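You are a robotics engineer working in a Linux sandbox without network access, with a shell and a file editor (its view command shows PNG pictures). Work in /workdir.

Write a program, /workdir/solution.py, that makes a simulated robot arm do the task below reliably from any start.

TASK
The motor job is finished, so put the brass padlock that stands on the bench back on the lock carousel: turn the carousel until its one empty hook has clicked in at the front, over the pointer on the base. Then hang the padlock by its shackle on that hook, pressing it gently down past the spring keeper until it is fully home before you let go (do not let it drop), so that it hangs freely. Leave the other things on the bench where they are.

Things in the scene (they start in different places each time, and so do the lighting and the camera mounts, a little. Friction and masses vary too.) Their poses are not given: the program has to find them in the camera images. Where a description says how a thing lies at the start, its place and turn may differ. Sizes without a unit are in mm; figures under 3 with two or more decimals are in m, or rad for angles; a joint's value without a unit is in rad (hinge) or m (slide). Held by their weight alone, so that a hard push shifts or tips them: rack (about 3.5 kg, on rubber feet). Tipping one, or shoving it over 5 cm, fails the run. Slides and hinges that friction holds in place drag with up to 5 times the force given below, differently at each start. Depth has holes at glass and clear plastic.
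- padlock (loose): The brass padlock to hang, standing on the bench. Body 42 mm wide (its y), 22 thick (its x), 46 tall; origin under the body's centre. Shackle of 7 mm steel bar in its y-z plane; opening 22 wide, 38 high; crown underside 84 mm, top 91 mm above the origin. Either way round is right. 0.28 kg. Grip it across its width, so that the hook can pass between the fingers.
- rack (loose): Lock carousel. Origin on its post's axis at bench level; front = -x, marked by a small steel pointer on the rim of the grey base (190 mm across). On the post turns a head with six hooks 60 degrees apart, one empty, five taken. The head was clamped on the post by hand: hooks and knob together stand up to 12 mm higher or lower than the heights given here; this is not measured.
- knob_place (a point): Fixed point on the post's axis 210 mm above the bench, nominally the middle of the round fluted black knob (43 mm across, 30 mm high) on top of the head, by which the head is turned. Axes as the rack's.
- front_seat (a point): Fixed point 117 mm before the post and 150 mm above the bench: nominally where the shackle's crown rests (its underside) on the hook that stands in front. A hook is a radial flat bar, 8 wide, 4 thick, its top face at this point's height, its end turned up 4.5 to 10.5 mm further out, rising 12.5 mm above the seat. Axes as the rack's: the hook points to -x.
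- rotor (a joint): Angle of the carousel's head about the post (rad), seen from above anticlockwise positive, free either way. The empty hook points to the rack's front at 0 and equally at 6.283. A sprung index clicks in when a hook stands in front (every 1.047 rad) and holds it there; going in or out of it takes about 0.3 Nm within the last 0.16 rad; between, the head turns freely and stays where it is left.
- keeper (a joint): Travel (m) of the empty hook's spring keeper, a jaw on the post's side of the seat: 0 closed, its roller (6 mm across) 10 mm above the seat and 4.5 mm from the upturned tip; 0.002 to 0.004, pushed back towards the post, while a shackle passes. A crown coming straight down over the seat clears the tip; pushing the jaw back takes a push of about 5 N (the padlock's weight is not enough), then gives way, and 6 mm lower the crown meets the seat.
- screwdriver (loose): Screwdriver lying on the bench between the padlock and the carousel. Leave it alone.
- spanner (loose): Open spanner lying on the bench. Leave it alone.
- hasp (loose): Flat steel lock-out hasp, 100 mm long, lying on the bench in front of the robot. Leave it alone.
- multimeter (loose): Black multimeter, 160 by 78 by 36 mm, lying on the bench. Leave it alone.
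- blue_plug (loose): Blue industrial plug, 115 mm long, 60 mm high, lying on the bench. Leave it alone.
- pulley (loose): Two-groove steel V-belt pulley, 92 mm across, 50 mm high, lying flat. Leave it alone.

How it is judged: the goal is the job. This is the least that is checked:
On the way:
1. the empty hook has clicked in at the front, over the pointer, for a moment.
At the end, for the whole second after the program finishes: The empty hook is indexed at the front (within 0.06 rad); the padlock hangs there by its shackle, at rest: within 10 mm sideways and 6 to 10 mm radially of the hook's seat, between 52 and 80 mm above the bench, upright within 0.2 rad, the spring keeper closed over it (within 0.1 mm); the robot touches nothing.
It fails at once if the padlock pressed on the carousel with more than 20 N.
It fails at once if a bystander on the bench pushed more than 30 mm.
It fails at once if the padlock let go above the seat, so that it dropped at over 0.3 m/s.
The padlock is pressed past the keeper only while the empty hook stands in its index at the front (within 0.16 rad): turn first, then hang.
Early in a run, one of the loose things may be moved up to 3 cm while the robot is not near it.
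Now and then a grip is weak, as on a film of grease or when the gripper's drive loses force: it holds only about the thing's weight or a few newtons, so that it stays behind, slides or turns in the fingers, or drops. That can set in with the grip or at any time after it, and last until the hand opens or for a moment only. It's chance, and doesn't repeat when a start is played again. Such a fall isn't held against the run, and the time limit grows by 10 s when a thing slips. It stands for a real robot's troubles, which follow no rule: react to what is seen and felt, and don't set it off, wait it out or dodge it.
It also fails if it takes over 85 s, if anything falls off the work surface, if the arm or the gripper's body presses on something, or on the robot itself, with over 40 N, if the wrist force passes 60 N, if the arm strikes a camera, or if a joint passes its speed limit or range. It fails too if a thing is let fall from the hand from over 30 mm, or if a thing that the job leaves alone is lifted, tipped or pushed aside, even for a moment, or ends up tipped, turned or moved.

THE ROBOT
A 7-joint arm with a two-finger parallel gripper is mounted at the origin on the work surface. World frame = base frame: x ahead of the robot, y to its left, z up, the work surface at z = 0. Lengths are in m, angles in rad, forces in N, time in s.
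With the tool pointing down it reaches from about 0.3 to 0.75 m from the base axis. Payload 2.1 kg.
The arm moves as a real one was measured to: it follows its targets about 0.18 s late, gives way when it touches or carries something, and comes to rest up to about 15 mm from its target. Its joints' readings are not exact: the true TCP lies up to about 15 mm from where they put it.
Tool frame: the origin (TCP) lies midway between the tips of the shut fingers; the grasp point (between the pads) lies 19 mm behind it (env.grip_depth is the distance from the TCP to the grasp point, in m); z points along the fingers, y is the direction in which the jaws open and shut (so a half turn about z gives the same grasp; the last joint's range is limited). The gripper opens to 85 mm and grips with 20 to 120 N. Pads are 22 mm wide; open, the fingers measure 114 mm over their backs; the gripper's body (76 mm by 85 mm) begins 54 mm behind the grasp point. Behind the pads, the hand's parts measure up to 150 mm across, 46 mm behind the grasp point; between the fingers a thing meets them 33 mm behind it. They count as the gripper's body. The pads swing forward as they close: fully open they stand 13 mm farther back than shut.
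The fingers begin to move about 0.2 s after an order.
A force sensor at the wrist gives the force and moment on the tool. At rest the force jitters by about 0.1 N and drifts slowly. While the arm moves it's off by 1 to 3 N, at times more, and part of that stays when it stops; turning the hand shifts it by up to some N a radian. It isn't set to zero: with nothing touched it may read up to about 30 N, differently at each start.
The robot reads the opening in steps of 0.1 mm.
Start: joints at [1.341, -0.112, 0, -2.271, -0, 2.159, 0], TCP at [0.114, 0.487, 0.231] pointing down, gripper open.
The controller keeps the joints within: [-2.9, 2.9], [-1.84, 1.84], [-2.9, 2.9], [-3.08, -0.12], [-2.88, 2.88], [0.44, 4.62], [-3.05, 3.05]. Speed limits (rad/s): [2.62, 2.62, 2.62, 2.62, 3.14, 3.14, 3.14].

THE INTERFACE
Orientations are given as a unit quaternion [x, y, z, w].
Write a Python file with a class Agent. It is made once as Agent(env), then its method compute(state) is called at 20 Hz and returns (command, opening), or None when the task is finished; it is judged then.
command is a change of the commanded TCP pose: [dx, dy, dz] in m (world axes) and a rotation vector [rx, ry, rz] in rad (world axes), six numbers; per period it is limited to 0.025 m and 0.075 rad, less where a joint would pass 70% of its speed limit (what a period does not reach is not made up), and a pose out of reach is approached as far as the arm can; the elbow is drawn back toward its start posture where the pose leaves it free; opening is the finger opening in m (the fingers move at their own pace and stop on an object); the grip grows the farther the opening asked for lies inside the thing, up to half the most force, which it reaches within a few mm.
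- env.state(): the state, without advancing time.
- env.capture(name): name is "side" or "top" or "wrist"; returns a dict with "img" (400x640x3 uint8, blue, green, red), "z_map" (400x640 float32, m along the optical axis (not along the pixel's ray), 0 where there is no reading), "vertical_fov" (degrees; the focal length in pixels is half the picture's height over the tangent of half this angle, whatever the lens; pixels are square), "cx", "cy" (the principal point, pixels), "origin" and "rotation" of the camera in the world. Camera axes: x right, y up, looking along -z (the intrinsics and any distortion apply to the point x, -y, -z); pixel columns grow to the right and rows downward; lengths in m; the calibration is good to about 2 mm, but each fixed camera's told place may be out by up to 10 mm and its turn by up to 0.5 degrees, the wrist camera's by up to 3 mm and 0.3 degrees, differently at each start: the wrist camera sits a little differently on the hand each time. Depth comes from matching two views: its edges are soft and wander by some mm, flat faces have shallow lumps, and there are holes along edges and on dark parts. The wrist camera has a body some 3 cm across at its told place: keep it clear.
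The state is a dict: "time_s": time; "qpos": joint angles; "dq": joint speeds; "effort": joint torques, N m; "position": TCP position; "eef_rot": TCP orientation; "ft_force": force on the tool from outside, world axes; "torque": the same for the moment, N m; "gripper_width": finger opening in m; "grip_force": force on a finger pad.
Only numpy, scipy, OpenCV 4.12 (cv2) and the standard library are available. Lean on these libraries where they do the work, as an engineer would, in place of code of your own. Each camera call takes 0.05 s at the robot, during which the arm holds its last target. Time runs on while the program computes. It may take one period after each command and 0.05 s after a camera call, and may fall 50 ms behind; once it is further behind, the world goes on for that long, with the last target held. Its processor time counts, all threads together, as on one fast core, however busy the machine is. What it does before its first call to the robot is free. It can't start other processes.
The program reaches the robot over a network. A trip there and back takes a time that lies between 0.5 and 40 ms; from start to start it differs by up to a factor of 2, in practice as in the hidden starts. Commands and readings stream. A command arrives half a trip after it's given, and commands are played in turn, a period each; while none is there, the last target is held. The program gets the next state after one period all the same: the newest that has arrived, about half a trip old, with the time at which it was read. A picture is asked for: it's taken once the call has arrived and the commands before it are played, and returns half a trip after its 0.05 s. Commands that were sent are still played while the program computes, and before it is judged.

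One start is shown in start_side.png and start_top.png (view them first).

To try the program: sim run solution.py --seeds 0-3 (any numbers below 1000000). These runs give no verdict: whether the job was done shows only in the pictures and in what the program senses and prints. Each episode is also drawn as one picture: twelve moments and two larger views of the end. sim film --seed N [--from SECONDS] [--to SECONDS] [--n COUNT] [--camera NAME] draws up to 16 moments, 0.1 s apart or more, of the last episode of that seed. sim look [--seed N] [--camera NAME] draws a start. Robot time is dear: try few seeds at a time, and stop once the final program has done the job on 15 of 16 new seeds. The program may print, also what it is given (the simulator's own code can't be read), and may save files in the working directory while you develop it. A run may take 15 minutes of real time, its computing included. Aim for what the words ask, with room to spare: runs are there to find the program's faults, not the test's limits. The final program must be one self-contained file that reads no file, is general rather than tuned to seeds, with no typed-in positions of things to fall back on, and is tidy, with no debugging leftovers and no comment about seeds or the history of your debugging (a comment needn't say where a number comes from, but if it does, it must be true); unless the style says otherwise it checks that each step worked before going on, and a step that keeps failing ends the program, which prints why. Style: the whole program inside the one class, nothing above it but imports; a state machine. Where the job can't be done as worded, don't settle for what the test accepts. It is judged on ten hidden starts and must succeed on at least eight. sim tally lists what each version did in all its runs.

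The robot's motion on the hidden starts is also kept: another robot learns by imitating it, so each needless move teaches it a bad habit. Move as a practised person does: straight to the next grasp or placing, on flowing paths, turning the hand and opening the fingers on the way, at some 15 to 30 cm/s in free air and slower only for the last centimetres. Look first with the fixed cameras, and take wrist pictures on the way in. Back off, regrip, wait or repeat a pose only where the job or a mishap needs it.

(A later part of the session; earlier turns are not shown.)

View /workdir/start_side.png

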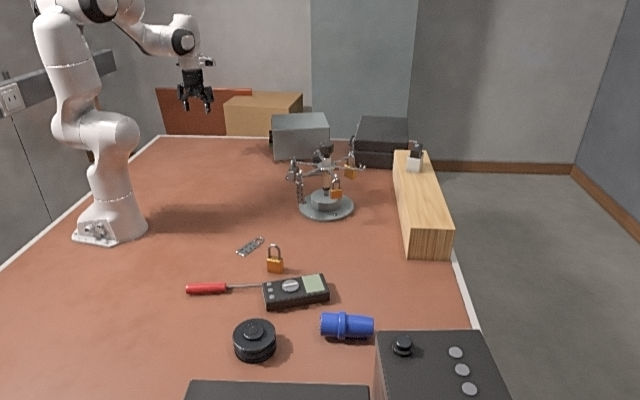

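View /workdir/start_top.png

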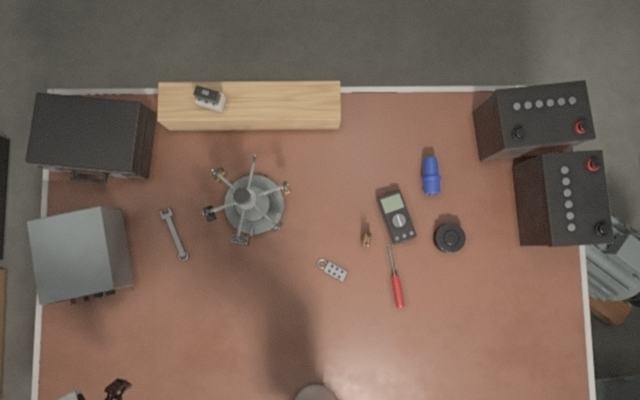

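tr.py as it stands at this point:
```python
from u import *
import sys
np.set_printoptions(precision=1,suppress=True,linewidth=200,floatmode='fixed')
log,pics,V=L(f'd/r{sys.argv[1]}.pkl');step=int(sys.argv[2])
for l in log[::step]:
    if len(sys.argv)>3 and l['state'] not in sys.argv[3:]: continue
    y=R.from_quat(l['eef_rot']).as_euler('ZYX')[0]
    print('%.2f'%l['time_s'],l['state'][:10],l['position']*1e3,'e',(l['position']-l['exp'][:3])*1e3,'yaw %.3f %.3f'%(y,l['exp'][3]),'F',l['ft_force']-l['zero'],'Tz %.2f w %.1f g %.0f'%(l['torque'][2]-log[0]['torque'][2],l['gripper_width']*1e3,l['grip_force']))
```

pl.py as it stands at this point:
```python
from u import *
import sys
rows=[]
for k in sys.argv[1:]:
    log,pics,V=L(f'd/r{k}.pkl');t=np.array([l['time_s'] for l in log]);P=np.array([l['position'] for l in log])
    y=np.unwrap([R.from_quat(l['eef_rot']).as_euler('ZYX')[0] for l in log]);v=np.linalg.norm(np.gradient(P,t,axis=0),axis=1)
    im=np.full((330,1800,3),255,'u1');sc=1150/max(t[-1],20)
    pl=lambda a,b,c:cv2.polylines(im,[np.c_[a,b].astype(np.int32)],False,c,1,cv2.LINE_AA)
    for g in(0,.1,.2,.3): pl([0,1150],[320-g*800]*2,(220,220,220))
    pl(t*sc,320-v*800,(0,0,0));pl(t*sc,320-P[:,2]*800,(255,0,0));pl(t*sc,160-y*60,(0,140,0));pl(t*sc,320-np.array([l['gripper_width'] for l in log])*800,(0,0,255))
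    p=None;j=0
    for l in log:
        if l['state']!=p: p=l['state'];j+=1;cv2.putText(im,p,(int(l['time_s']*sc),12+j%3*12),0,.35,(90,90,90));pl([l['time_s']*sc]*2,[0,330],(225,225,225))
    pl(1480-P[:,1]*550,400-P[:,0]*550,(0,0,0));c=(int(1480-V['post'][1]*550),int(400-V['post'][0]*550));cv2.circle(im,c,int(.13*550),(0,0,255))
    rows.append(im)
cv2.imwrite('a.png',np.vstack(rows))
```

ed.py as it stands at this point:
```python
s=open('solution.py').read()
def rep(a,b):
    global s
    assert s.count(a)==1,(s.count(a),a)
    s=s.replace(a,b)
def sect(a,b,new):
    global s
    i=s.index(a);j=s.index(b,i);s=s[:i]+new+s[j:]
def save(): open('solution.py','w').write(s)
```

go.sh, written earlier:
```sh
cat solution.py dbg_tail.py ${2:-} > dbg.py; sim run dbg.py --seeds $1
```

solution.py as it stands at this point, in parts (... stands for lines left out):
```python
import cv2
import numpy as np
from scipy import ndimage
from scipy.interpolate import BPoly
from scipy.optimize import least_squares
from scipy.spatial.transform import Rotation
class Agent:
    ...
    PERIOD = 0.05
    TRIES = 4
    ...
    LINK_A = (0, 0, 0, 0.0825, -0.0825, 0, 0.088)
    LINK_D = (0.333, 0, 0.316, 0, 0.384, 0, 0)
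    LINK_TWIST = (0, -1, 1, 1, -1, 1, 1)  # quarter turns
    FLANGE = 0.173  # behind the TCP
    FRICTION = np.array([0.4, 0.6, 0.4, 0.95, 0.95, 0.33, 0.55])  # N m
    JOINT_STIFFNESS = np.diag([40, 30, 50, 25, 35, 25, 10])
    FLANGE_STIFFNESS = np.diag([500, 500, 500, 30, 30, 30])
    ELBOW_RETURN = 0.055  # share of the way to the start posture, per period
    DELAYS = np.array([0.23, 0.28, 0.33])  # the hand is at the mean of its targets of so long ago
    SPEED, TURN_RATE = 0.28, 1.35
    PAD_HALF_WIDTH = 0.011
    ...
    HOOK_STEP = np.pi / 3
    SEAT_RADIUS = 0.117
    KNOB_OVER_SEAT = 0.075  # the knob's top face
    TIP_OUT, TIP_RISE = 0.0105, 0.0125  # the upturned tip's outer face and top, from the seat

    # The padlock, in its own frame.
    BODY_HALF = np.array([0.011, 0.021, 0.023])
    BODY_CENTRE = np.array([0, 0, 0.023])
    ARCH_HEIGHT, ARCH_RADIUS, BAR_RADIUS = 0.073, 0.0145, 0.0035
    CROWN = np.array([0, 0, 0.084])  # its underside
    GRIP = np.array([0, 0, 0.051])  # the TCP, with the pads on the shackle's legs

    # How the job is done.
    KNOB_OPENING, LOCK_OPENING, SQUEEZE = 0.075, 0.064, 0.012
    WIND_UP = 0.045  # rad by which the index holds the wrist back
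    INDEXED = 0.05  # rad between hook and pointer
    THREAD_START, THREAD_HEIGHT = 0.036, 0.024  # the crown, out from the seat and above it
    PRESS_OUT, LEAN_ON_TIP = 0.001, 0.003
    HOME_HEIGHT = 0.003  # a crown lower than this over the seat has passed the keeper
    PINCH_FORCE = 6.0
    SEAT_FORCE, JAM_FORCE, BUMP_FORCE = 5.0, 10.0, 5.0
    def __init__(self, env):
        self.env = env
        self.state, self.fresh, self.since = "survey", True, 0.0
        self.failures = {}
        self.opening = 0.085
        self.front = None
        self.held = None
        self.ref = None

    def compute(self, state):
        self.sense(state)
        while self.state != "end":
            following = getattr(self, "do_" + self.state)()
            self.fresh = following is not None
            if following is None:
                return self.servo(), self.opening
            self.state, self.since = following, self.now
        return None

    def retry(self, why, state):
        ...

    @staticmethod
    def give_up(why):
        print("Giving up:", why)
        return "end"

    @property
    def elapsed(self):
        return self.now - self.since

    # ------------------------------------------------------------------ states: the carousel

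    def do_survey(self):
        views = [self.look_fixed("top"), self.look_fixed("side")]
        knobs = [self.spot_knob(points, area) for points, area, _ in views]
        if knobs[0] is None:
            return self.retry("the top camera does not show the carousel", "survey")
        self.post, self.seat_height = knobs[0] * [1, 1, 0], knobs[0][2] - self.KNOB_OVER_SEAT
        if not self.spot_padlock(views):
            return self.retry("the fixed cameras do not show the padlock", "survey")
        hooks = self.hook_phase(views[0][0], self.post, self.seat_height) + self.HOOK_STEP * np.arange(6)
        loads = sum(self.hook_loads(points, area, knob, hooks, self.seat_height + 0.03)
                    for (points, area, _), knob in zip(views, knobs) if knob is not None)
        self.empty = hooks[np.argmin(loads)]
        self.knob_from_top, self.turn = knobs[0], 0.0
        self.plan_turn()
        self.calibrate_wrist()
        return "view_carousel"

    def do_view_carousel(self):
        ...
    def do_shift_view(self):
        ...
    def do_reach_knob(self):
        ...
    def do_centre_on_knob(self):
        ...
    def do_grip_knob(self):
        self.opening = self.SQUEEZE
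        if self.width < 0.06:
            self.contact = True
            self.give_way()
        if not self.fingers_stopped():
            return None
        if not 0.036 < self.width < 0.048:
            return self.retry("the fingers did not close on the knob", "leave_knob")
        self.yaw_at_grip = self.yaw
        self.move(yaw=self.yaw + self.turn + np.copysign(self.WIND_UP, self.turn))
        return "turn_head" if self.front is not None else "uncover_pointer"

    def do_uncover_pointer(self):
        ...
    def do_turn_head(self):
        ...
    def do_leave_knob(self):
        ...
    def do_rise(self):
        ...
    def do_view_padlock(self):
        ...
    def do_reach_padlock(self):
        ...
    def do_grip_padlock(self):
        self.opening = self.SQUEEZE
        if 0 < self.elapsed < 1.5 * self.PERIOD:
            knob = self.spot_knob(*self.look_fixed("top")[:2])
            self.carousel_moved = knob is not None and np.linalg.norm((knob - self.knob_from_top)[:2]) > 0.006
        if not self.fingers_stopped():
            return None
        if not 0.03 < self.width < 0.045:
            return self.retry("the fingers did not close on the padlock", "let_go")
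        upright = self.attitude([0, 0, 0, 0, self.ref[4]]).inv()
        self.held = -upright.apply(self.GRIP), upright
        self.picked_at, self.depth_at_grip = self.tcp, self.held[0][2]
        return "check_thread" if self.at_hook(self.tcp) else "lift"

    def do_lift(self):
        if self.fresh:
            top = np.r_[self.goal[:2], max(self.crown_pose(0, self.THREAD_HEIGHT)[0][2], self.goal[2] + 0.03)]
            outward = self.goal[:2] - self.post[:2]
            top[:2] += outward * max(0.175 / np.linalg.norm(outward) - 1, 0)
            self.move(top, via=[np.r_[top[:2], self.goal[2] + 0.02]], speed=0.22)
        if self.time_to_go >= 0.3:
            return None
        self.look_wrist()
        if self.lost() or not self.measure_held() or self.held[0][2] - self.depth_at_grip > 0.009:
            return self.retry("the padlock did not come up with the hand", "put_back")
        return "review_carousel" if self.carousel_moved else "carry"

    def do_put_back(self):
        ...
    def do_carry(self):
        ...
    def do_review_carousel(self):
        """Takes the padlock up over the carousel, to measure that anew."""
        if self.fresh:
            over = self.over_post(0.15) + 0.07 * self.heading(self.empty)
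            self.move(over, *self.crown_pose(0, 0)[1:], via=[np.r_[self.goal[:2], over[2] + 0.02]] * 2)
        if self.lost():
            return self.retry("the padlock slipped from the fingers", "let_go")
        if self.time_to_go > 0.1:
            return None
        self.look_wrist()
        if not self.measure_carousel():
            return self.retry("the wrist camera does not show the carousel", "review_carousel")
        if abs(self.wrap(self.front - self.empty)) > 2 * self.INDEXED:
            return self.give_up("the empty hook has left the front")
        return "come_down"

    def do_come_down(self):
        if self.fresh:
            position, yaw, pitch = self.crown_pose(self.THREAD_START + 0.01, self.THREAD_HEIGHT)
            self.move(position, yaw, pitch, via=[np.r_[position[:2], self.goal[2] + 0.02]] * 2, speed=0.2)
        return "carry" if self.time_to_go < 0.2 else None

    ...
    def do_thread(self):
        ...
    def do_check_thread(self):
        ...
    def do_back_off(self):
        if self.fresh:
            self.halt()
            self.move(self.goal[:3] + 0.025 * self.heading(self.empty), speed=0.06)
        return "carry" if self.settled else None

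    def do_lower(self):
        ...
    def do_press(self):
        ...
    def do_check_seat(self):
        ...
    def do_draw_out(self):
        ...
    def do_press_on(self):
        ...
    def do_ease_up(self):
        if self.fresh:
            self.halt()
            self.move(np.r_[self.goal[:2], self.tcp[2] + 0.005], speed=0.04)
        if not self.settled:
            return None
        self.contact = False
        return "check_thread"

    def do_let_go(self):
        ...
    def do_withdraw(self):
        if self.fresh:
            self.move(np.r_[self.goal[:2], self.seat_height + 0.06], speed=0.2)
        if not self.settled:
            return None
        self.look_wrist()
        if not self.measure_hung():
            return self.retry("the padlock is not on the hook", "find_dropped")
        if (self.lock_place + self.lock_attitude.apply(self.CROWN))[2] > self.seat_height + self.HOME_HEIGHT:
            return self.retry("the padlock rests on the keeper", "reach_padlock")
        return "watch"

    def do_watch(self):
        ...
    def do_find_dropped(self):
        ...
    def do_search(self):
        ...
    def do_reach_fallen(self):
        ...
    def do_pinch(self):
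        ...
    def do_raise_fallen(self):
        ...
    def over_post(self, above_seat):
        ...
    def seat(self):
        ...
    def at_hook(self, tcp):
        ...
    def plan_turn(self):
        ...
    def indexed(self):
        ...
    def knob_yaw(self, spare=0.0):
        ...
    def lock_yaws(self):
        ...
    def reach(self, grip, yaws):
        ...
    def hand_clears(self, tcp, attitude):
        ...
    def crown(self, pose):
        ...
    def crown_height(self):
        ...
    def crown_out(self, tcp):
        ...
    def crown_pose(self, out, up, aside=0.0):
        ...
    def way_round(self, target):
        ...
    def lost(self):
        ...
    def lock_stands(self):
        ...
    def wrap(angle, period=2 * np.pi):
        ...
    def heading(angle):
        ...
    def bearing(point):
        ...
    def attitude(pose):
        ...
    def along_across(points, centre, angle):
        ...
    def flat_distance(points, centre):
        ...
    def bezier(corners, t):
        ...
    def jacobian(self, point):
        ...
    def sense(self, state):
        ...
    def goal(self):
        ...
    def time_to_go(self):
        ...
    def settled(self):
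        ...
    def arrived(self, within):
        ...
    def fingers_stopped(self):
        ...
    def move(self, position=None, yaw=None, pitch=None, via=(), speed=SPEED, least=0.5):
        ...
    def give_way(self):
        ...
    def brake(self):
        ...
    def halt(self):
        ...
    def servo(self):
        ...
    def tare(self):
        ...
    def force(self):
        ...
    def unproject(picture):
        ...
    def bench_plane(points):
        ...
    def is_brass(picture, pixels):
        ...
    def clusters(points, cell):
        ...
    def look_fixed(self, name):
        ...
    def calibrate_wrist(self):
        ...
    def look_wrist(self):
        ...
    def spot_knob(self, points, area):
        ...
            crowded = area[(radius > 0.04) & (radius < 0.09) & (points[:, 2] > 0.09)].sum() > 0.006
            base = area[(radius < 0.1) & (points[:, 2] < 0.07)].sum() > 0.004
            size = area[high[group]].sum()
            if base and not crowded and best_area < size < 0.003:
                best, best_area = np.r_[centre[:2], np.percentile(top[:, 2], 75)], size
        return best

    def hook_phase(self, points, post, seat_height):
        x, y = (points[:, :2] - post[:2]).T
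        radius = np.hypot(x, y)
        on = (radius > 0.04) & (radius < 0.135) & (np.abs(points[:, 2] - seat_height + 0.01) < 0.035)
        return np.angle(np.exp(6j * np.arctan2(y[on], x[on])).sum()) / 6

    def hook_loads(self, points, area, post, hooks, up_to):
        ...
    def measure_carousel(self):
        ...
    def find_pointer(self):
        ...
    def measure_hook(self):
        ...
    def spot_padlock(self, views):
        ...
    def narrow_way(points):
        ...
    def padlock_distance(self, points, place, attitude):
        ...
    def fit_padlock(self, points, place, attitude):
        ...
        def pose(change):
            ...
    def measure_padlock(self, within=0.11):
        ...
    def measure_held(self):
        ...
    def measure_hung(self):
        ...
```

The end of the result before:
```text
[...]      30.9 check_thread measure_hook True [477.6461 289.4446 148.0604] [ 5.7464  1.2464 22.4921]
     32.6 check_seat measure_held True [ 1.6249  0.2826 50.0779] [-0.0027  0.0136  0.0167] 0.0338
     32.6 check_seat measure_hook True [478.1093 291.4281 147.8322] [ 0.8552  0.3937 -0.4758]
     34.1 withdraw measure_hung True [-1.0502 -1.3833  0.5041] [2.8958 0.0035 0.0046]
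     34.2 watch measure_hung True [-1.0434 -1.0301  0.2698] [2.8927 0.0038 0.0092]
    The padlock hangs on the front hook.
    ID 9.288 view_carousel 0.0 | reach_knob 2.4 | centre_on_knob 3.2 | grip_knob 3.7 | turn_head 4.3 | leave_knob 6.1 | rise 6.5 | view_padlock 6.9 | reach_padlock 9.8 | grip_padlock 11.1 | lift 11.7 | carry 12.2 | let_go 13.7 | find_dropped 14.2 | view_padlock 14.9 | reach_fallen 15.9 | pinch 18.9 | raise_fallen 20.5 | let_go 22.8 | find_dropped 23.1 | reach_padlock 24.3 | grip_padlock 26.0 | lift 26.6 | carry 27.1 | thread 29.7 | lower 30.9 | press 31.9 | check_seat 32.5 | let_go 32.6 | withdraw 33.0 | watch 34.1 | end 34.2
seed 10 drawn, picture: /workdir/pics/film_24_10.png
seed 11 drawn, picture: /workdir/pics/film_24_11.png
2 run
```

```bash
cd /workdir; sim film --seed 11 --from 18.5 --to 24.5 --n 12 --camera wrist; python3 tr.py 9.288 2 reach_padlock grip_padlock | head -22; python3 tr.py 9.288 3 reach_fallen pinch raise_fallen; python3 pl.py 4.008 9.288
```

View /workdir/pics/part_1_11.png

View /workdir/a.png

```text
picture: /workdir/pics/part_1_11.png
9.77 reach_padl [ 358.3 -341.2  167.4] e [-6.6 -0.2  3.1] yaw -0.794 -0.799 F [-10.1   8.0  -6.9] Tz -0.07 w 64.0 g 0
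9.95 reach_padl [ 347.2 -371.9  152.0] e [-5.1  2.5  3.6] yaw -0.899 -0.919 F [-11.5   7.4  -6.7] Tz -0.09 w 64.0 g 0
10.05 reach_padl [ 345.7 -378.8  146.2] e [-3.7  3.4  1.8] yaw -0.931 -0.947 F [-10.0   8.2  -7.1] Tz -0.08 w 64.0 g 0
10.15 reach_padl [ 346.7 -383.8  142.3] e [-1.7  2.8  0.4] yaw -0.961 -0.962 F [-9.7  9.3 -6.7] Tz -0.09 w 64.0 g 0
10.25 reach_padl [ 348.6 -390.5  139.4] e [-0.6  2.8  1.6] yaw -0.984 -0.978 F [-10.2   8.9  -6.8] Tz -0.09 w 64.0 g 0
10.35 reach_padl [ 352.4 -398.6  135.2] e [-1.5  3.2  3.9] yaw -0.998 -0.989 F [-10.0   8.6  -6.6] Tz -0.09 w 64.0 g 0
10.45 reach_padl [ 357.4 -406.5  126.8] e [-2.5  4.7  5.9] yaw -1.008 -1.000 F [-10.0   9.2  -6.0] Tz -0.10 w 64.0 g 0
10.55 reach_padl [ 361.7 -412.3  112.6] e [-2.9  6.1  5.8] yaw -1.013 -1.007 F [-8.9  8.2 -6.3] Tz -0.10 w 64.0 g 0
10.65 reach_padl [ 363.1 -414.0   93.6] e [-3.5  7.5  2.2] yaw -1.015 -1.011 F [-10.3   9.1  -6.7] Tz -0.11 w 64.0 g 0
10.75 reach_padl [ 362.7 -414.2   75.4] e [-4.2  7.7 -1.7] yaw -1.016 -1.011 F [-10.0   8.5  -7.6] Tz -0.10 w 64.0 g 0
10.85 reach_padl [ 361.9 -414.5   62.5] e [-5.0  7.4 -3.8] yaw -1.016 -1.011 F [-10.3   8.3  -8.2] Tz -0.09 w 64.0 g 0
10.95 reach_padl [ 361.8 -415.3   56.4] e [-5.1  6.6 -3.4] yaw -1.017 -1.011 F [-9.9  8.7 -7.7] Tz -0.10 w 64.0 g 0
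11.05 reach_padl [ 363.1 -416.6   56.2] e [-3.8  5.3 -1.0] yaw -1.018 -1.011 F [-10.2   8.7  -6.8] Tz -0.09 w 64.0 g 0
11.15 grip_padlo [ 365.9 -419.2   58.5] e [-1.0  2.7  1.8] yaw -1.018 -1.011 F [-10.2   9.2  -7.2] Tz -0.10 w 64.0 g 0
11.33 grip_padlo [ 369.1 -421.7   61.1] e [2.1 0.2 4.4] yaw -1.019 -1.011 F [-9.7  8.9 -6.8] Tz -0.09 w 64.0 g 0
11.43 grip_padlo [ 369.4 -421.5   61.2] e [2.5 0.4 4.4] yaw -1.020 -1.011 F [-10.2   8.7  -6.9] Tz -0.10 w 50.8 g 0
11.53 grip_padlo [ 369.1 -421.2   60.5] e [2.2 0.7 3.7] yaw -1.020 -1.011 F [-10.3   8.6  -5.7] Tz -0.09 w 35.9 g 1
11.63 grip_padlo [ 369.8 -421.6   60.9] e [2.9 0.3 4.2] yaw -1.021 -1.011 F [-10.4   8.5  -4.8] Tz -0.08 w 33.5 g 60
24.48 reach_padl [ 349.1 -203.9  209.5] e [-2.2 -3.6  0.6] yaw -1.067 -1.059 F [-10.2   9.1  -6.8] Tz -0.10 w 64.0 g 0
24.57 reach_padl [ 349.1 -203.7  209.5] e [-2.2 -3.4  0.6] yaw -1.066 -1.059 F [-10.1   8.8  -7.0] Tz -0.10 w 64.0 g 0
24.68 reach_padl [ 349.1 -203.5  209.1] e [-2.3 -3.1  0.2] yaw -1.065 -1.058 F [-10.6   8.9  -6.4] Tz -0.11 w 64.0 g 0
24.77 reach_padl [ 349.8 -203.8  207.2] e [-2.4 -2.2 -0.8] yaw -1.059 -1.056 F [-10.4   9.0  -6.0] Tz -0.10 w 64.0 g 0
16.09 reach_fall [ 352.4 -182.1  172.2] e [-2.5  2.0  2.8] yaw -0.977 -0.992 F [-10.3   8.1  -7.8] Tz -0.08 w 64.0 g 0
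16.24 reach_fall [ 352.5 -185.2  163.3] e [-1.4  3.9 -1.1] yaw -1.004 -1.012 F [-9.4  8.5 -7.2] Tz -0.09 w 64.0 g 0
16.39 reach_fall [ 352.8 -189.1  157.9] e [ 0.3  4.1 -0.5] yaw -1.032 -1.031 F [-9.3  9.0 -6.7] Tz -0.10 w 52.1 g 0
16.54 reach_fall [ 349.3 -188.2  150.9] e [-0.3  3.2  0.4] yaw -1.042 -1.041 F [-9.9  8.0 -6.3] Tz -0.10 w 52.0 g 0
16.69 reach_fall [ 341.6 -182.1  137.9] e [-2.3 -0.1  0.6] yaw -1.048 -1.044 F [-10.3   8.2  -6.0] Tz -0.10 w 52.0 g 0
16.84 reach_fall [ 332.2 -169.6  118.6] e [-3.2 -1.4  0.7] yaw -1.051 -1.048 F [-10.2   8.8  -6.3] Tz -0.09 w 52.0 g 0
16.99 reach_fall [ 323.5 -154.0   95.8] e [-2.5 -1.0 -0.6] yaw -1.050 -1.052 F [-9.5  8.9 -7.6] Tz -0.10 w 52.0 g 0
17.14 reach_fall [ 315.5 -140.8   73.7] e [-2.3 -1.3 -1.2] yaw -1.051 -1.055 F [-9.6  8.9 -7.2] Tz -0.11 w 52.0 g 0
17.29 reach_fall [ 309.7 -132.8   53.7] e [-2.7 -2.0  0.4] yaw -1.055 -1.058 F [-10.4   8.9  -6.6] Tz -0.11 w 52.0 g 0
17.44 reach_fall [ 307.3 -129.3   35.2] e [-3.1 -1.8  2.7] yaw -1.061 -1.059 F [-10.2   9.1  -6.4] Tz -0.10 w 52.0 g 0
17.59 reach_fall [ 305.2 -126.9   18.6] e [-4.9  0.2  2.2] yaw -1.063 -1.059 F [-9.5  9.0 -7.0] Tz -0.10 w 52.0 g 0
17.74 reach_fall [ 303.9 -124.8    8.1] e [-6.2  2.3  0.1] yaw -1.061 -1.059 F [-9.9  8.9 -7.2] Tz -0.11 w 52.0 g 0
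17.89 reach_fall [ 305.9 -125.2    5.3] e [-4.2  2.0 -0.7] yaw -1.061 -1.059 F [-10.2   8.6  -6.8] Tz -0.10 w 52.0 g 0
18.04 reach_fall [ 308.4 -126.1    6.1] e [-1.7  1.0  0.2] yaw -1.061 -1.059 F [-9.5  8.6 -7.2] Tz -0.11 w 52.0 g 0
18.19 reach_fall [ 308.8 -126.3    6.2] e [-1.3  0.9  0.3] yaw -1.061 -1.059 F [-9.7  8.9 -7.3] Tz -0.10 w 52.0 g 0
18.34 reach_fall [ 308.8 -126.3    6.2] e [-1.3  0.9  0.3] yaw -1.061 -1.059 F [-9.8  8.7 -7.2] Tz -0.10 w 52.0 g 0
18.49 reach_fall [ 308.8 -126.3    6.2] e [-1.3  0.9  0.3] yaw -1.061 -1.059 F [-9.8  9.0 -7.2] Tz -0.10 w 52.0 g 0
18.64 reach_fall [ 308.8 -126.3    6.2] e [-1.3  0.9  0.3] yaw -1.061 -1.059 F [-9.8  8.9 -7.2] Tz -0.11 w 52.0 g 0
18.79 reach_fall [ 308.8 -126.3    6.2] e [-1.3  0.9  0.3] yaw -1.061 -1.059 F [-9.6  9.0 -7.2] Tz -0.10 w 52.0 g 0
18.94 pinch [ 308.8 -126.3    6.2] e [-1.3  0.9  0.3] yaw -1.061 -1.059 F [-9.8  8.9 -7.1] Tz -0.11 w 52.0 g 0
19.09 pinch [ 308.8 -126.3    6.2] e [-1.3  0.9  0.3] yaw -1.061 -1.059 F [-9.8  8.8 -7.2] Tz -0.10 w 52.0 g 0
19.24 pinch [ 308.8 -126.3    6.3] e [-1.3  0.8  0.4] yaw -1.061 -1.059 F [-9.7  8.8 -7.2] Tz -0.10 w 37.6 g 0
19.39 pinch [ 308.9 -126.3    6.3] e [-1.3  0.8  0.4] yaw -1.061 -1.059 F [-9.7  8.9 -7.3] Tz -0.10 w 37.0 g 0
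19.54 pinch [ 308.9 -126.2    6.3] e [-1.2  0.9  0.4] yaw -1.059 -1.059 F [-9.8  8.9 -7.0] Tz -0.10 w 37.0 g 0
19.69 pinch [ 308.9 -126.1    6.3] e [-1.2  1.1  0.4] yaw -1.056 -1.059 F [-9.5  8.9 -7.1] Tz -0.09 w 36.8 g 0
19.84 pinch [ 309.0 -126.0    6.3] e [-1.2  1.1  0.4] yaw -1.053 -1.059 F [-10.1   8.6  -7.0] Tz -0.11 w 36.5 g 0
19.99 pinch [ 309.0 -125.9    6.3] e [-1.1  1.2  0.4] yaw -1.052 -1.059 F [-10.0   8.7  -7.0] Tz -0.10 w 36.3 g 0
20.14 pinch [ 309.0 -125.8    6.3] e [-1.1  1.3  0.4] yaw -1.050 -1.059 F [-10.3   8.6  -6.6] Tz -0.12 w 35.9 g 1
20.29 pinch [ 309.0 -125.9    6.3] e [-1.1  1.2  0.4] yaw -1.050 -1.059 F [-10.5   8.8  -5.9] Tz -0.13 w 35.6 g 2
20.44 pinch [ 309.0 -125.9    6.3] e [-1.1  1.2  0.4] yaw -1.051 -1.059 F [-10.6   8.9  -5.7] Tz -0.13 w 35.4 g 4
20.59 raise_fall [ 309.0 -125.9    6.3] e [-1.1  1.2  0.4] yaw -1.052 -1.059 F [-10.6   9.2  -5.3] Tz -0.12 w 35.2 g 6
20.74 raise_fall [ 309.0 -125.9    6.2] e [-1.1  1.2  0.3] yaw -1.052 -1.059 F [-10.7   9.3  -5.2] Tz -0.12 w 35.1 g 7
20.89 raise_fall [ 309.0 -125.9    6.3] e [-1.2  1.4 -0.5] yaw -1.052 -1.059 F [-10.9   9.1  -5.4] Tz -0.12 w 35.1 g 7
21.04 raise_fall [ 309.0 -126.2    7.1] e [-1.5  1.7 -3.4] yaw -1.053 -1.059 F [-10.4   9.3  -8.2] Tz -0.09 w 35.1 g 7
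21.19 raise_fall [ 310.7 -128.3   11.9] e [-0.9  1.4 -5.9] yaw -1.055 -1.059 F [-9.7  9.4 -8.0] Tz -0.11 w 35.1 g 7
21.34 raise_fall [ 316.4 -133.8   21.9] e [ 3.0 -0.9 -5.3] yaw -1.061 -1.059 F [-10.0   8.6  -8.2] Tz -0.12 w 35.1 g 7
21.49 raise_fall [ 321.1 -139.5   32.8] e [ 5.1 -1.9 -3.4] yaw -1.068 -1.059 F [-9.7  8.5 -8.6] Tz -0.11 w 35.1 g 7
21.64 raise_fall [ 323.8 -144.2   41.9] e [ 4.6 -1.0 -2.5] yaw -1.069 -1.059 F [-10.1   8.9  -8.6] Tz -0.10 w 35.1 g 7
21.79 raise_fall [ 326.9 -149.3   49.1] e [ 4.0  0.6 -2.5] yaw -1.076 -1.059 F [-10.1   8.9  -8.4] Tz -0.10 w 35.1 g 7
21.94 raise_fall [ 331.0 -155.5   55.0] e [ 3.8  1.9 -2.6] yaw -1.084 -1.059 F [-10.2   9.8  -7.6] Tz -0.12 w 35.1 g 8
22.09 raise_fall [ 335.6 -163.7   60.3] e [ 3.8  2.0 -1.8] yaw -1.084 -1.059 F [-10.2   9.6  -8.0] Tz -0.11 w 35.1 g 8
22.24 raise_fall [ 340.1 -173.2   65.7] e [3.4 1.2 0.4] yaw -1.083 -1.059 F [-9.6  8.8 -9.0] Tz -0.09 w 35.1 g 8
22.39 raise_fall [ 343.9 -182.1   68.7] e [2.2 1.3 1.8] yaw -1.082 -1.059 F [-10.1   9.2  -8.1] Tz -0.11 w 35.1 g 9
22.54 raise_fall [ 348.8 -190.1   69.8] e [2.3 1.7 2.8] yaw -1.080 -1.059 F [-10.0   9.1  -6.8] Tz -0.11 w 35.1 g 9
22.69 raise_fall [ 352.7 -196.5   69.8] e [3.0 1.0 3.5] yaw -1.079 -1.059 F [-9.9  8.7 -5.5] Tz -0.11 w 35.1 g 9
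```

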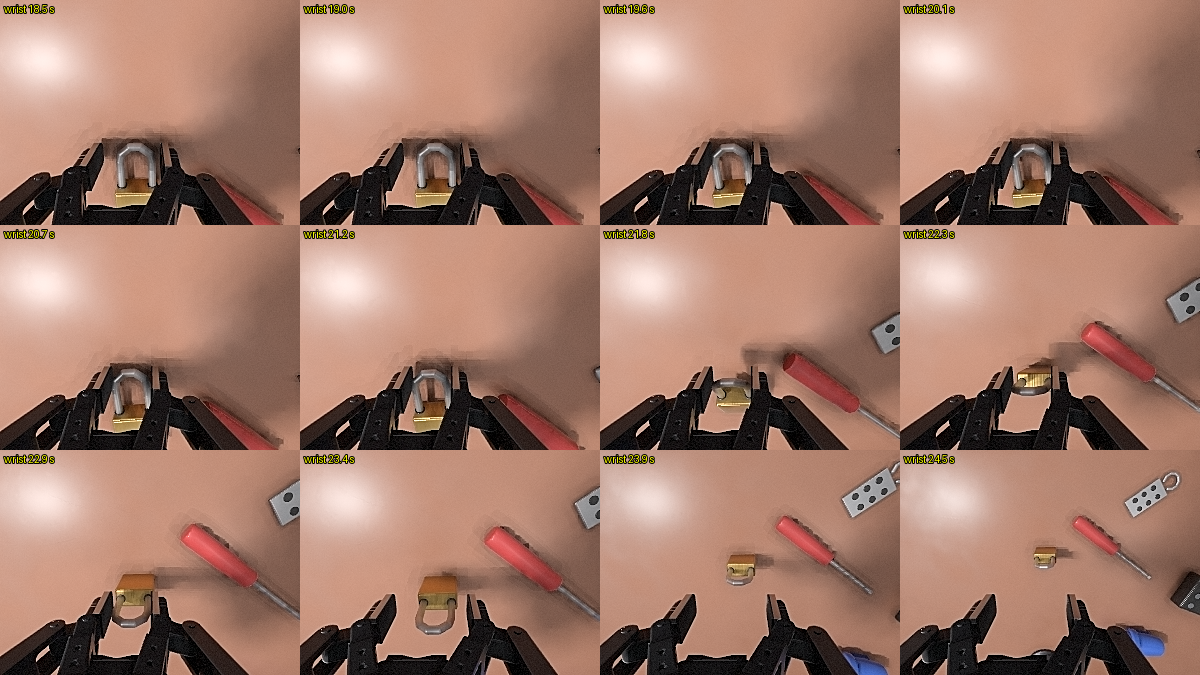

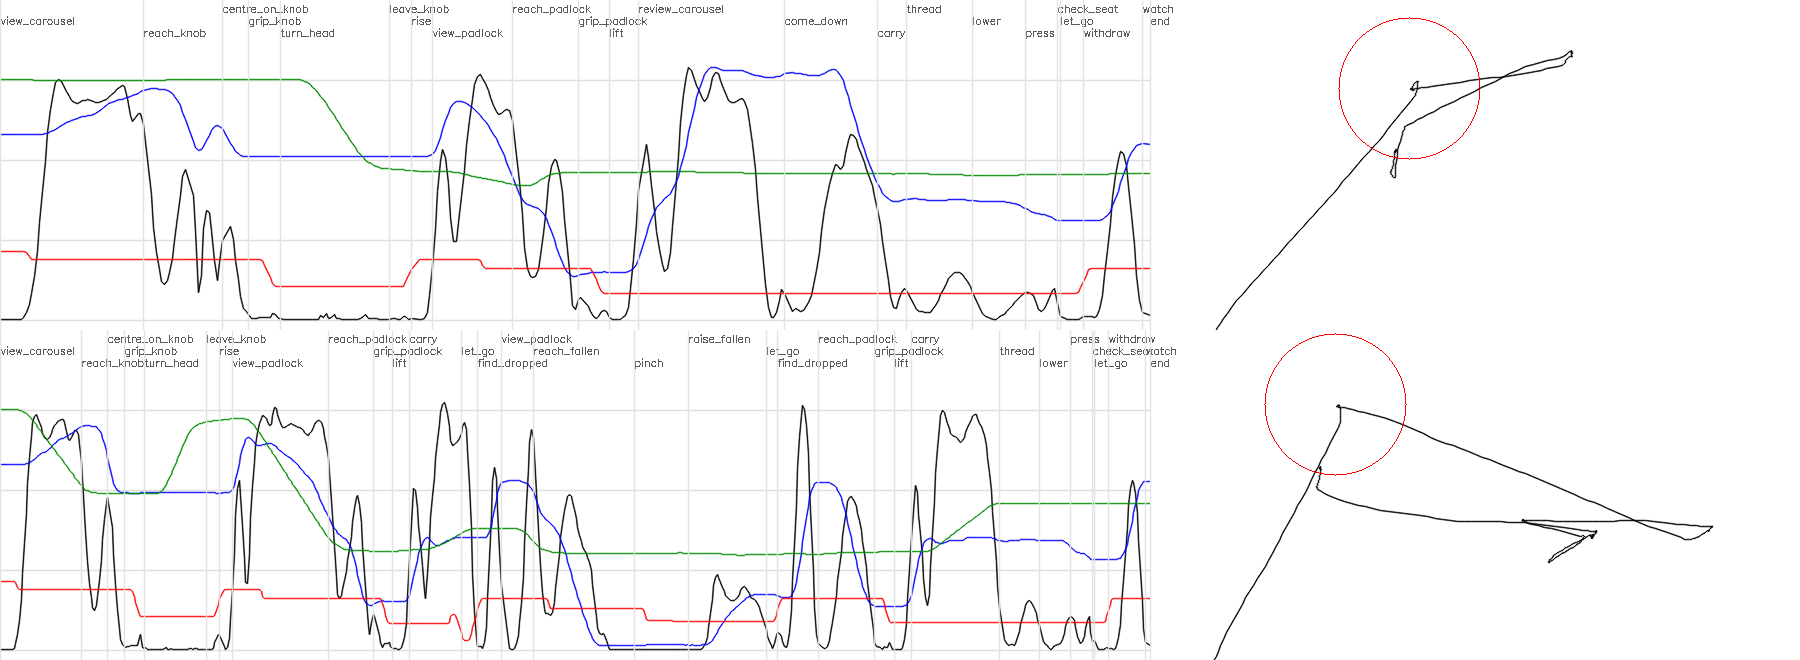

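```bash
cd /workdir; python3 - <<'E'
from ed import *
rep('''        self.knob_from_top, self.turn = knobs[0], 0.0
''','''        self.knob_from_top, self.rack_from_side = knobs[0], self.rack_middle(*views[1][:2])
        self.turn = 0.0
''')
rep('''        self.opening = self.SQUEEZE
        if self.width < 0.06:
''','''        self.opening = self.SQUEEZE
        if self.calls == 1:
            self.note_rack_place()
        if self.width < 0.06:
''')
sect("        if 0 < self.elapsed < 1.5 * self.PERIOD:","        if not self.fingers_stopped()","        if self.calls == 1:\n            self.follow_rack()\n")
rep('''        return "review_carousel" if self.carousel_moved else "carry"''','''        return "carry"''')
rep('''    def hook_phase(''','''    def rack_middle(self, points, area):
        """The centroid of post, hooks and hung locks in a fixed camera's view."""
        on = (points[:, 2] > 0.065) & (points[:, 2] < 0.165) & (self.flat_distance(points, self.knob_from_top) < 0.19)
        return np.average(points[on], axis=0, weights=area[on])

    def note_rack_place(self):
        """Before the first turn: counts in any move of the rack since the survey, seen by the side camera."""
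        if self.rack_from_side is not None:
            shift = self.rack_middle(*self.look_fixed("side")[:2]) - self.rack_from_side
            self.knob_from_top, self.rack_from_side = self.knob_from_top + shift * [1, 1, 0], None

    def follow_rack(self):
        """Follows any move of the rack since the hand left it, seen by the top camera."""
        knob = self.spot_knob(*self.look_fixed("top")[:2])
        if knob is not None and 0.006 < np.linalg.norm((knob - self.knob_from_top)[:2]) < 0.05:
            self.post = self.post + (knob - self.knob_from_top) * [1, 1, 0]
            self.knob_from_top = knob

    def hook_phase(''')
rep('''        self.knob_from_top, self.rack_from_side = knobs[0], self.rack_middle(*views[1][:2])
''','''        self.knob_from_top = knobs[0]
        self.rack_from_side = self.rack_middle(*views[1][:2])
''')
rep('''self.state, self.fresh, self.since = "survey", True, 0.0''','''self.state, self.calls, self.since = "survey", 0, 0.0''')
rep('''            self.fresh = following is not None
            if following is None:
                return self.servo(), self.opening
            self.state, self.since = following, self.now
''','''            if following is None:
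                self.calls += 1
                return self.servo(), self.opening
            self.state, self.calls, self.since = following, 0, self.now
''')
rep('''    @property
    def elapsed(''','''    @property
    def fresh(self):
        return self.calls == 0

    @property
    def elapsed(''')
rep("over = self.over_post(0.15) + 0.07 * self.heading(self.empty)","over = self.over_post(0.17) - 0.025 * self.heading(self.empty)")
rep('''        if self.time_to_go > 0.1:
            return None
''','''        if not self.settled:
            return None
''')
rep("np.array([0, 0, 0.051])","np.array([0, 0, 0.05])")
rep("0.075, 0.064, 0.012","0.078, 0.068, 0.012")
save()
E
cat >> dbg_tail.py <<'E'
def _fr(s):
    k=s.spot_knob(*s.look_fixed('top')[:2]) if 0 else None
    return (s.knob_from_top[:2],)
_sk=_Base.spot_knob
def _spk(s,*a):
    k=_sk(s,*a)
    if s.state!='survey': print('   top knob shift',None if k is None else (k-s.knob_from_top)[:2]*1e3)
    return k
Agent.spot_knob=_spk
_nr=_Base.note_rack_place
def _nrp(s):
    k=s.knob_from_top;_nr(s);print('   side shift',(s.knob_from_top-k)[:2]*1e3)
Agent.note_rack_place=_nrp
E
t(){ (cat drop.py | sed "s/0.045/$5/"; echo "STATE,AT,DUR='$2',$3,$4") > d1.py; echo "=== $*"; bash go.sh $1 d1.py | grep -v -e "picture:" -e "^1 run"; }
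t 12 thread 0.0 0.2 0.045; t 13 lower 0.0 0.25 0.045; t 14 lift 0.0 0.5 0.040;  t 15 turn_head 0.7 1.2 0.05; t 16 lower 0.3 3 0.0358
```

```text
=== 12 thread 0.0 0.2 0.045
seed 12: ran (20.07 s, 0.16 s of it while the program computed)
  peaks (forces smoothed over 0.04 s; joint_speed as a share of its limit): {'wrist_N': 5.73, 'joint_speed': 0.45}
  printed:
     0.0 survey spot_padlock True [ 0.5627 -0.3341  0.    ] [2.4172 0.     0.    ]
     2.2 view_carousel measure_carousel True [0.5277 0.2806] 0.1462 2.964 -1.4149
     3.0 reach_knob measure_carousel True [0.5277 0.2796] 0.1462 2.959 -1.412
       side shift [-0.3058  2.1512]
     6.9 leave_knob measure_carousel True [0.5276 0.2814] 0.1462 2.969 2.9447
     9.9 view_padlock measure_padlock True [ 0.5901 -0.3408  0.0098] [2.5416 0.003  0.0002]
       top knob shift [ 0.3257 -3.6096]
     12.3 lift measure_held True [-0.175   0.7814 54.1012] [-0.0118  0.0009 -0.0047] 0.0334
     15.8 carry measure_held True [-0.223   0.5443 53.9872] [-0.0093 -0.0023 -0.0004] 0.0334
     15.8 carry measure_hook True [413.8733 309.2584 154.8941] [37.6639  4.6411 21.5114]
    Trying again: the padlock slipped from the fingers
     17.9 withdraw measure_hung False [ 176.0378 -649.9026  -61.0524] [2.5416 0.003  0.0002]
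    Trying again: the padlock is not on the hook
     18.5 find_dropped measure_padlock True [0.3683 0.2605 0.0298] [-0.7529  0.0033  1.56  ]
    Giving up: the padlock lies on its narrow side, from which it cannot be raised
    ID 4.904 view_carousel 0.0 | reach_knob 2.2 | centre_on_knob 3.0 | grip_knob 3.5 | turn_head 4.1 | leave_knob 6.5 | rise 6.9 | view_padlock 7.3 | reach_padlock 9.9 | grip_padlock 11.2 | lift 11.8 | carry 12.3 | thread 15.8 | let_go 16.6 | withdraw 17.1 | find_dropped 17.9 | end 18.5
=== 13 lower 0.0 0.25 0.045
seed 13: ran (21.2 s)
  peaks (forces smoothed over 0.04 s; joint_speed as a share of its limit): {'wrist_N': 16.66, 'joint_speed': 0.4}
  printed:
     0.0 survey spot_padlock True [ 0.5784 -0.3417  0.    ] [-1.0273  0.      0.    ]
     3.0 view_carousel measure_carousel True [0.6493 0.1103] 0.1394 None 1.9167
     3.7 reach_knob measure_carousel True [0.6638 0.0898] 0.1395 None 1.9188
    Trying again: the carousel has been moved
     4.4 reach_knob measure_carousel True [0.6637 0.0891] 0.1396 3.019 1.9422
       side shift [ 13.8691 -15.186 ]
     7.6 leave_knob measure_carousel True [0.6646 0.0883] 0.1395 3.004 3.0377
     10.1 view_padlock measure_padlock True [ 0.5776 -0.3553  0.0098] [-0.9706  0.0021  0.0168]
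       top knob shift [ 0.5662 -3.8589]
     12.3 lift measure_held True [-0.9706  0.3348 51.4429] [-0.0033 -0.0012 -0.0204] 0.0335
     14.8 carry measure_held True [-0.8427  1.5207 51.408 ] [-0.0221 -0.0006 -0.0172] 0.0335
     14.8 carry measure_hook True [549.6043 106.9194 148.3672] [42.5982  2.2061 26.5092]
     16.1 check_thread measure_held True [-0.8837  0.2718 51.3228] [-0.0045 -0.0009 -0.0131] 0.0335
     16.1 check_thread measure_hook True [549.9905 105.7586 148.8508] [ 6.2435 -1.0346 22.9094]
    Trying again: the padlock is stopped above the keeper
     17.8 check_thread measure_held True [-0.7936  0.0241 77.235 ] [-0.0021  0.0131 -0.1776] 0.0266
     17.8 check_thread measure_hook True [549.8015 107.1722 148.8222] [ 0.1517  0.8505 -0.2565]
    Trying again: the padlock slipped from the fingers
     19.6 withdraw measure_hung True [-0.9577 -1.6802  0.0644] [-3.1081  0.0018 -0.0081]
     19.8 watch measure_hung True [-0.9281 -1.1717  0.0281] [-3.1156 -0.0063  0.0107]
    The padlock hangs on the front hook.
    ID 3.021 view_carousel 0.0 | reach_knob 3.0 | centre_on_knob 4.4 | grip_knob 5.1 | turn_head 5.7 | leave_knob 7.2 | rise 7.6 | view_padlock 8.0 | reach_padlock 10.1 | grip_padlock 11.2 | lift 11.8 | carry 12.3 | thread 14.8 | lower 16.1 | ease_up 17.0 | let_go 17.8 | withdraw 18.3 | watch 19.6 | end 19.8
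=== 14 lift 0.0 0.5 0.040
seed 14: ran (27.28 s)
  peaks (forces smoothed over 0.04 s; joint_speed as a share of its limit): {'wrist_N': 14.74, 'joint_speed': 0.45}
  printed:
     0.0 survey spot_padlock True [ 0.6282 -0.1794  0.    ] [-1.7154  0.      0.    ]
     2.8 view_carousel measure_carousel True [0.5766 0.0623] 0.1531 -2.904 0.4502
     3.5 reach_knob measure_carousel True [0.5768 0.0615] 0.1532 -2.899 0.4545
       side shift [-10.8605   3.6706]
     8.2 leave_knob measure_carousel True [0.5673 0.0592] 0.1532 -2.7739 -2.9049
    Trying again: the empty hook has not clicked in at the front
     8.8 reach_knob measure_carousel True [0.5673 0.0591] 0.1532 -2.7839 -2.9058
       side shift [0. 0.]
     10.8 leave_knob measure_carousel True [0.5671 0.0591] 0.1532 -2.7739 -2.7563
     12.6 view_padlock measure_padlock True [ 0.635  -0.1948  0.0089] [-1.6894  0.0043 -0.0141]
       top knob shift [ 0.1509 -6.2188]
     14.9 lift measure_held True [-1.4134 -6.9489 93.7287] [ 0.0136 -0.0033  0.0043] 0.04
    Trying again: the padlock did not come up with the hand
     16.5 find_dropped measure_padlock True [ 0.6325 -0.195   0.0091] [-1.6795 -0.0049  0.0022]
       top knob shift [0.2036 2.4644]
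     19.4 lift measure_held True [ 1.3431  0.5279 50.3378] [-0.0063  0.0035  0.0253] 0.0337
     21.3 carry measure_held True [ 1.2896 -0.3062 50.125 ] [0.0084 0.0017 0.0296] 0.0337
     21.3 carry measure_hook True [457.8431  18.5021 160.1717] [45.5904 10.564  23.7657]
     22.6 check_thread measure_held True [ 1.28   -0.2492 50.1429] [0.0107 0.0036 0.03  ] 0.0337
     22.6 check_thread measure_hook True [458.052   19.0853 160.5865] [ 5.2251  2.3669 22.0616]
     24.2 check_seat measure_held True [ 1.5578  0.6239 50.0588] [-0.0054  0.0086  0.0212] 0.0337
     24.2 check_seat measure_hook True [458.244   19.2495 160.4326] [ 0.4189  0.781  -0.42  ]
     25.8 withdraw measure_hung True [-0.6799 -1.7423  0.5192] [-2.7503 -0.0076 -0.0038]
     25.9 watch measure_hung True [-0.6057 -1.82    0.3949] [-2.7528  0.0001 -0.0014]
    The padlock hangs on the front hook.
    ID 7.676 view_carousel 0.0 | reach_knob 2.8 | centre_on_knob 3.5 | grip_knob 4.0 | turn_head 4.6 | leave_knob 7.8 | reach_knob 8.2 | centre_on_knob 8.8 | grip_knob 9.2 | turn_head 9.8 | leave_knob 10.4 | rise 10.8 | view_padlock 11.2 | reach_padlock 12.6 | grip_padlock 13.7 | lift 14.3 | put_back 14.9 | let_go 15.2 | find_dropped 15.7 | reach_padlock 16.5 | grip_padlock 18.2 | lift 18.8 | carry 19.4 | thread 21.3 | lower 22.6 | press 23.5 | check_seat 24.2 | let_go 24.2 | withdraw 24.6 | watch 25.8 | end 25.9
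=== 15 turn_head 0.7 1.2 0.05
seed 15: ran (24.24 s)
  peaks (forces smoothed over 0.04 s; joint_speed as a share of its limit): {'wrist_N': 6.84, 'joint_speed': 0.44}
  printed:
     0.0 survey spot_padlock True [ 0.5388 -0.3069  0.    ] [3.0942 0.     0.    ]
     2.4 view_carousel measure_carousel True [0.5437 0.2267] 0.1519 2.874 -1.8806
     3.2 reach_knob measure_carousel True [0.5437 0.226 ] 0.152 2.874 -1.8789
       side shift [-0.0245  6.4093]
     6.8 leave_knob measure_carousel True [0.5435 0.2272] 0.1519 2.874 -2.3909
    Trying again: the empty hook has not clicked in at the front
     7.4 reach_knob measure_carousel True [0.5436 0.2271] 0.152 2.874 -2.3938
       side shift [0. 0.]
     10.2 leave_knob measure_carousel True [0.5439 0.2276] 0.1519 2.889 2.8602
     12.9 view_padlock measure_padlock True [ 0.5328 -0.3443  0.0089] [-3.1238 -0.0022 -0.0008]
       top knob shift [-2.2291 -6.5448]
     15.4 lift measure_held True [-2.3977  1.2065 54.374 ] [-0.0209 -0.0087 -0.0288] 0.0334
     18.6 carry measure_held True [-2.2671  0.207  54.436 ] [ 0.0011 -0.0079 -0.0297] 0.0334
     18.6 carry measure_hook True [431.9334 262.9606 156.046 ] [37.5943 13.2419 26.1826]
     19.8 check_thread measure_held True [-2.2751  1.0339 54.3775] [-0.0031 -0.0071 -0.0285] 0.0334
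     19.8 check_thread measure_hook True [432.83   263.7347 160.4438] [ 4.7497  4.1902 18.2629]
     21.2 check_seat measure_held True [-2.0785 -0.0731 54.1273] [ 0.0054 -0.0049 -0.0315] 0.0334
     21.2 check_seat measure_hook True [433.1194 264.9379 160.3808] [ 1.1337  0.3753 -0.9006]
     22.7 withdraw measure_hung True [-1.5138 -2.2711 -0.2867] [ 2.8578 -0.0089  0.0135]
     22.9 watch measure_hung True [-1.4436 -2.7087 -0.2929] [2.8594 0.0058 0.0061]
    The padlock hangs on the front hook.
    ID 2.695 view_carousel 0.0 | reach_knob 2.4 | centre_on_knob 3.2 | grip_knob 3.6 | turn_head 4.3 | leave_knob 6.4 | reach_knob 6.8 | centre_on_knob 7.4 | grip_knob 7.8 | turn_head 8.4 | leave_knob 9.8 | rise 10.2 | view_padlock 10.6 | reach_padlock 12.9 | grip_padlock 14.2 | lift 14.8 | carry 15.4 | thread 18.6 | lower 19.8 | press 20.5 | check_seat 21.2 | let_go 21.2 | withdraw 21.7 | watch 22.7 | end 22.9
=== 16 lower 0.3 3 0.0358
seed 16: ran (21.45 s)
  peaks (forces smoothed over 0.04 s; joint_speed as a share of its limit): {'wrist_N': 4.41, 'joint_speed': 0.41}
  printed:
     0.0 survey spot_padlock True [ 0.5827 -0.2627  0.    ] [-2.2927  0.      0.    ]
     2.9 view_carousel measure_carousel True [0.6787 0.181 ] 0.1531 3.059 -2.2686
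     3.6 reach_knob measure_carousel True [0.6793 0.1797] 0.1531 3.059 -2.2702
       side shift [-3.603   5.3389]
     6.5 leave_knob measure_carousel True [0.679  0.1805] 0.1531 3.0641 3.0438
     9.0 view_padlock measure_padlock True [ 0.6004 -0.236   0.009 ] [-2.3516  0.0019  0.0063]
       top knob shift [ 3.6872 -5.0446]
     11.4 lift measure_held True [ 0.6948  0.8048 49.8516] [-0.0117 -0.0013  0.0177] 0.0337
     13.8 carry measure_held True [ 0.6693  1.5574 49.7925] [-0.0188 -0.0006  0.0245] 0.0337
     13.8 carry measure_hook True [564.7725 197.35   161.8975] [38.1362  5.98   23.1323]
     15.0 check_thread measure_held True [ 0.7539  1.298  49.698 ] [-0.013   0.0016  0.0196] 0.0337
     15.0 check_thread measure_hook True [564.6834 196.6037 162.1358] [ 5.4975  0.8462 23.0483]
     16.6 check_seat measure_held True [ 3.1924 -0.378  48.7658] [0.0072 0.0468 0.0178] 0.0357
     16.6 check_seat measure_hook True [564.6607 196.9758 161.8975] [ 1.5611  0.3121 -0.6369]
     19.8 withdraw measure_hung True [-1.3211 -1.6498 -0.1474] [ 3.0324 -0.0289  0.0106]
     19.9 watch measure_hung True [-1.2697 -1.6398 -0.1765] [3.0292 0.0052 0.0103]
     20.0 watch measure_hung True [-1.4028 -2.0373 -0.2632] [ 3.0352  0.0162 -0.0018]
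    The padlock hangs on the front hook.
    ID 6.826 view_carousel 0.0 | reach_knob 2.9 | centre_on_knob 3.6 | grip_knob 4.1 | turn_head 4.7 | leave_knob 6.1 | rise 6.5 | view_padlock 6.9 | reach_padlock 9.0 | grip_padlock 10.2 | lift 10.8 | carry 11.4 | thread 13.8 | lower 15.0 | press 15.9 | check_seat 16.6 | let_go 16.6 | withdraw 18.6 | watch 19.8 | end 20.0
```

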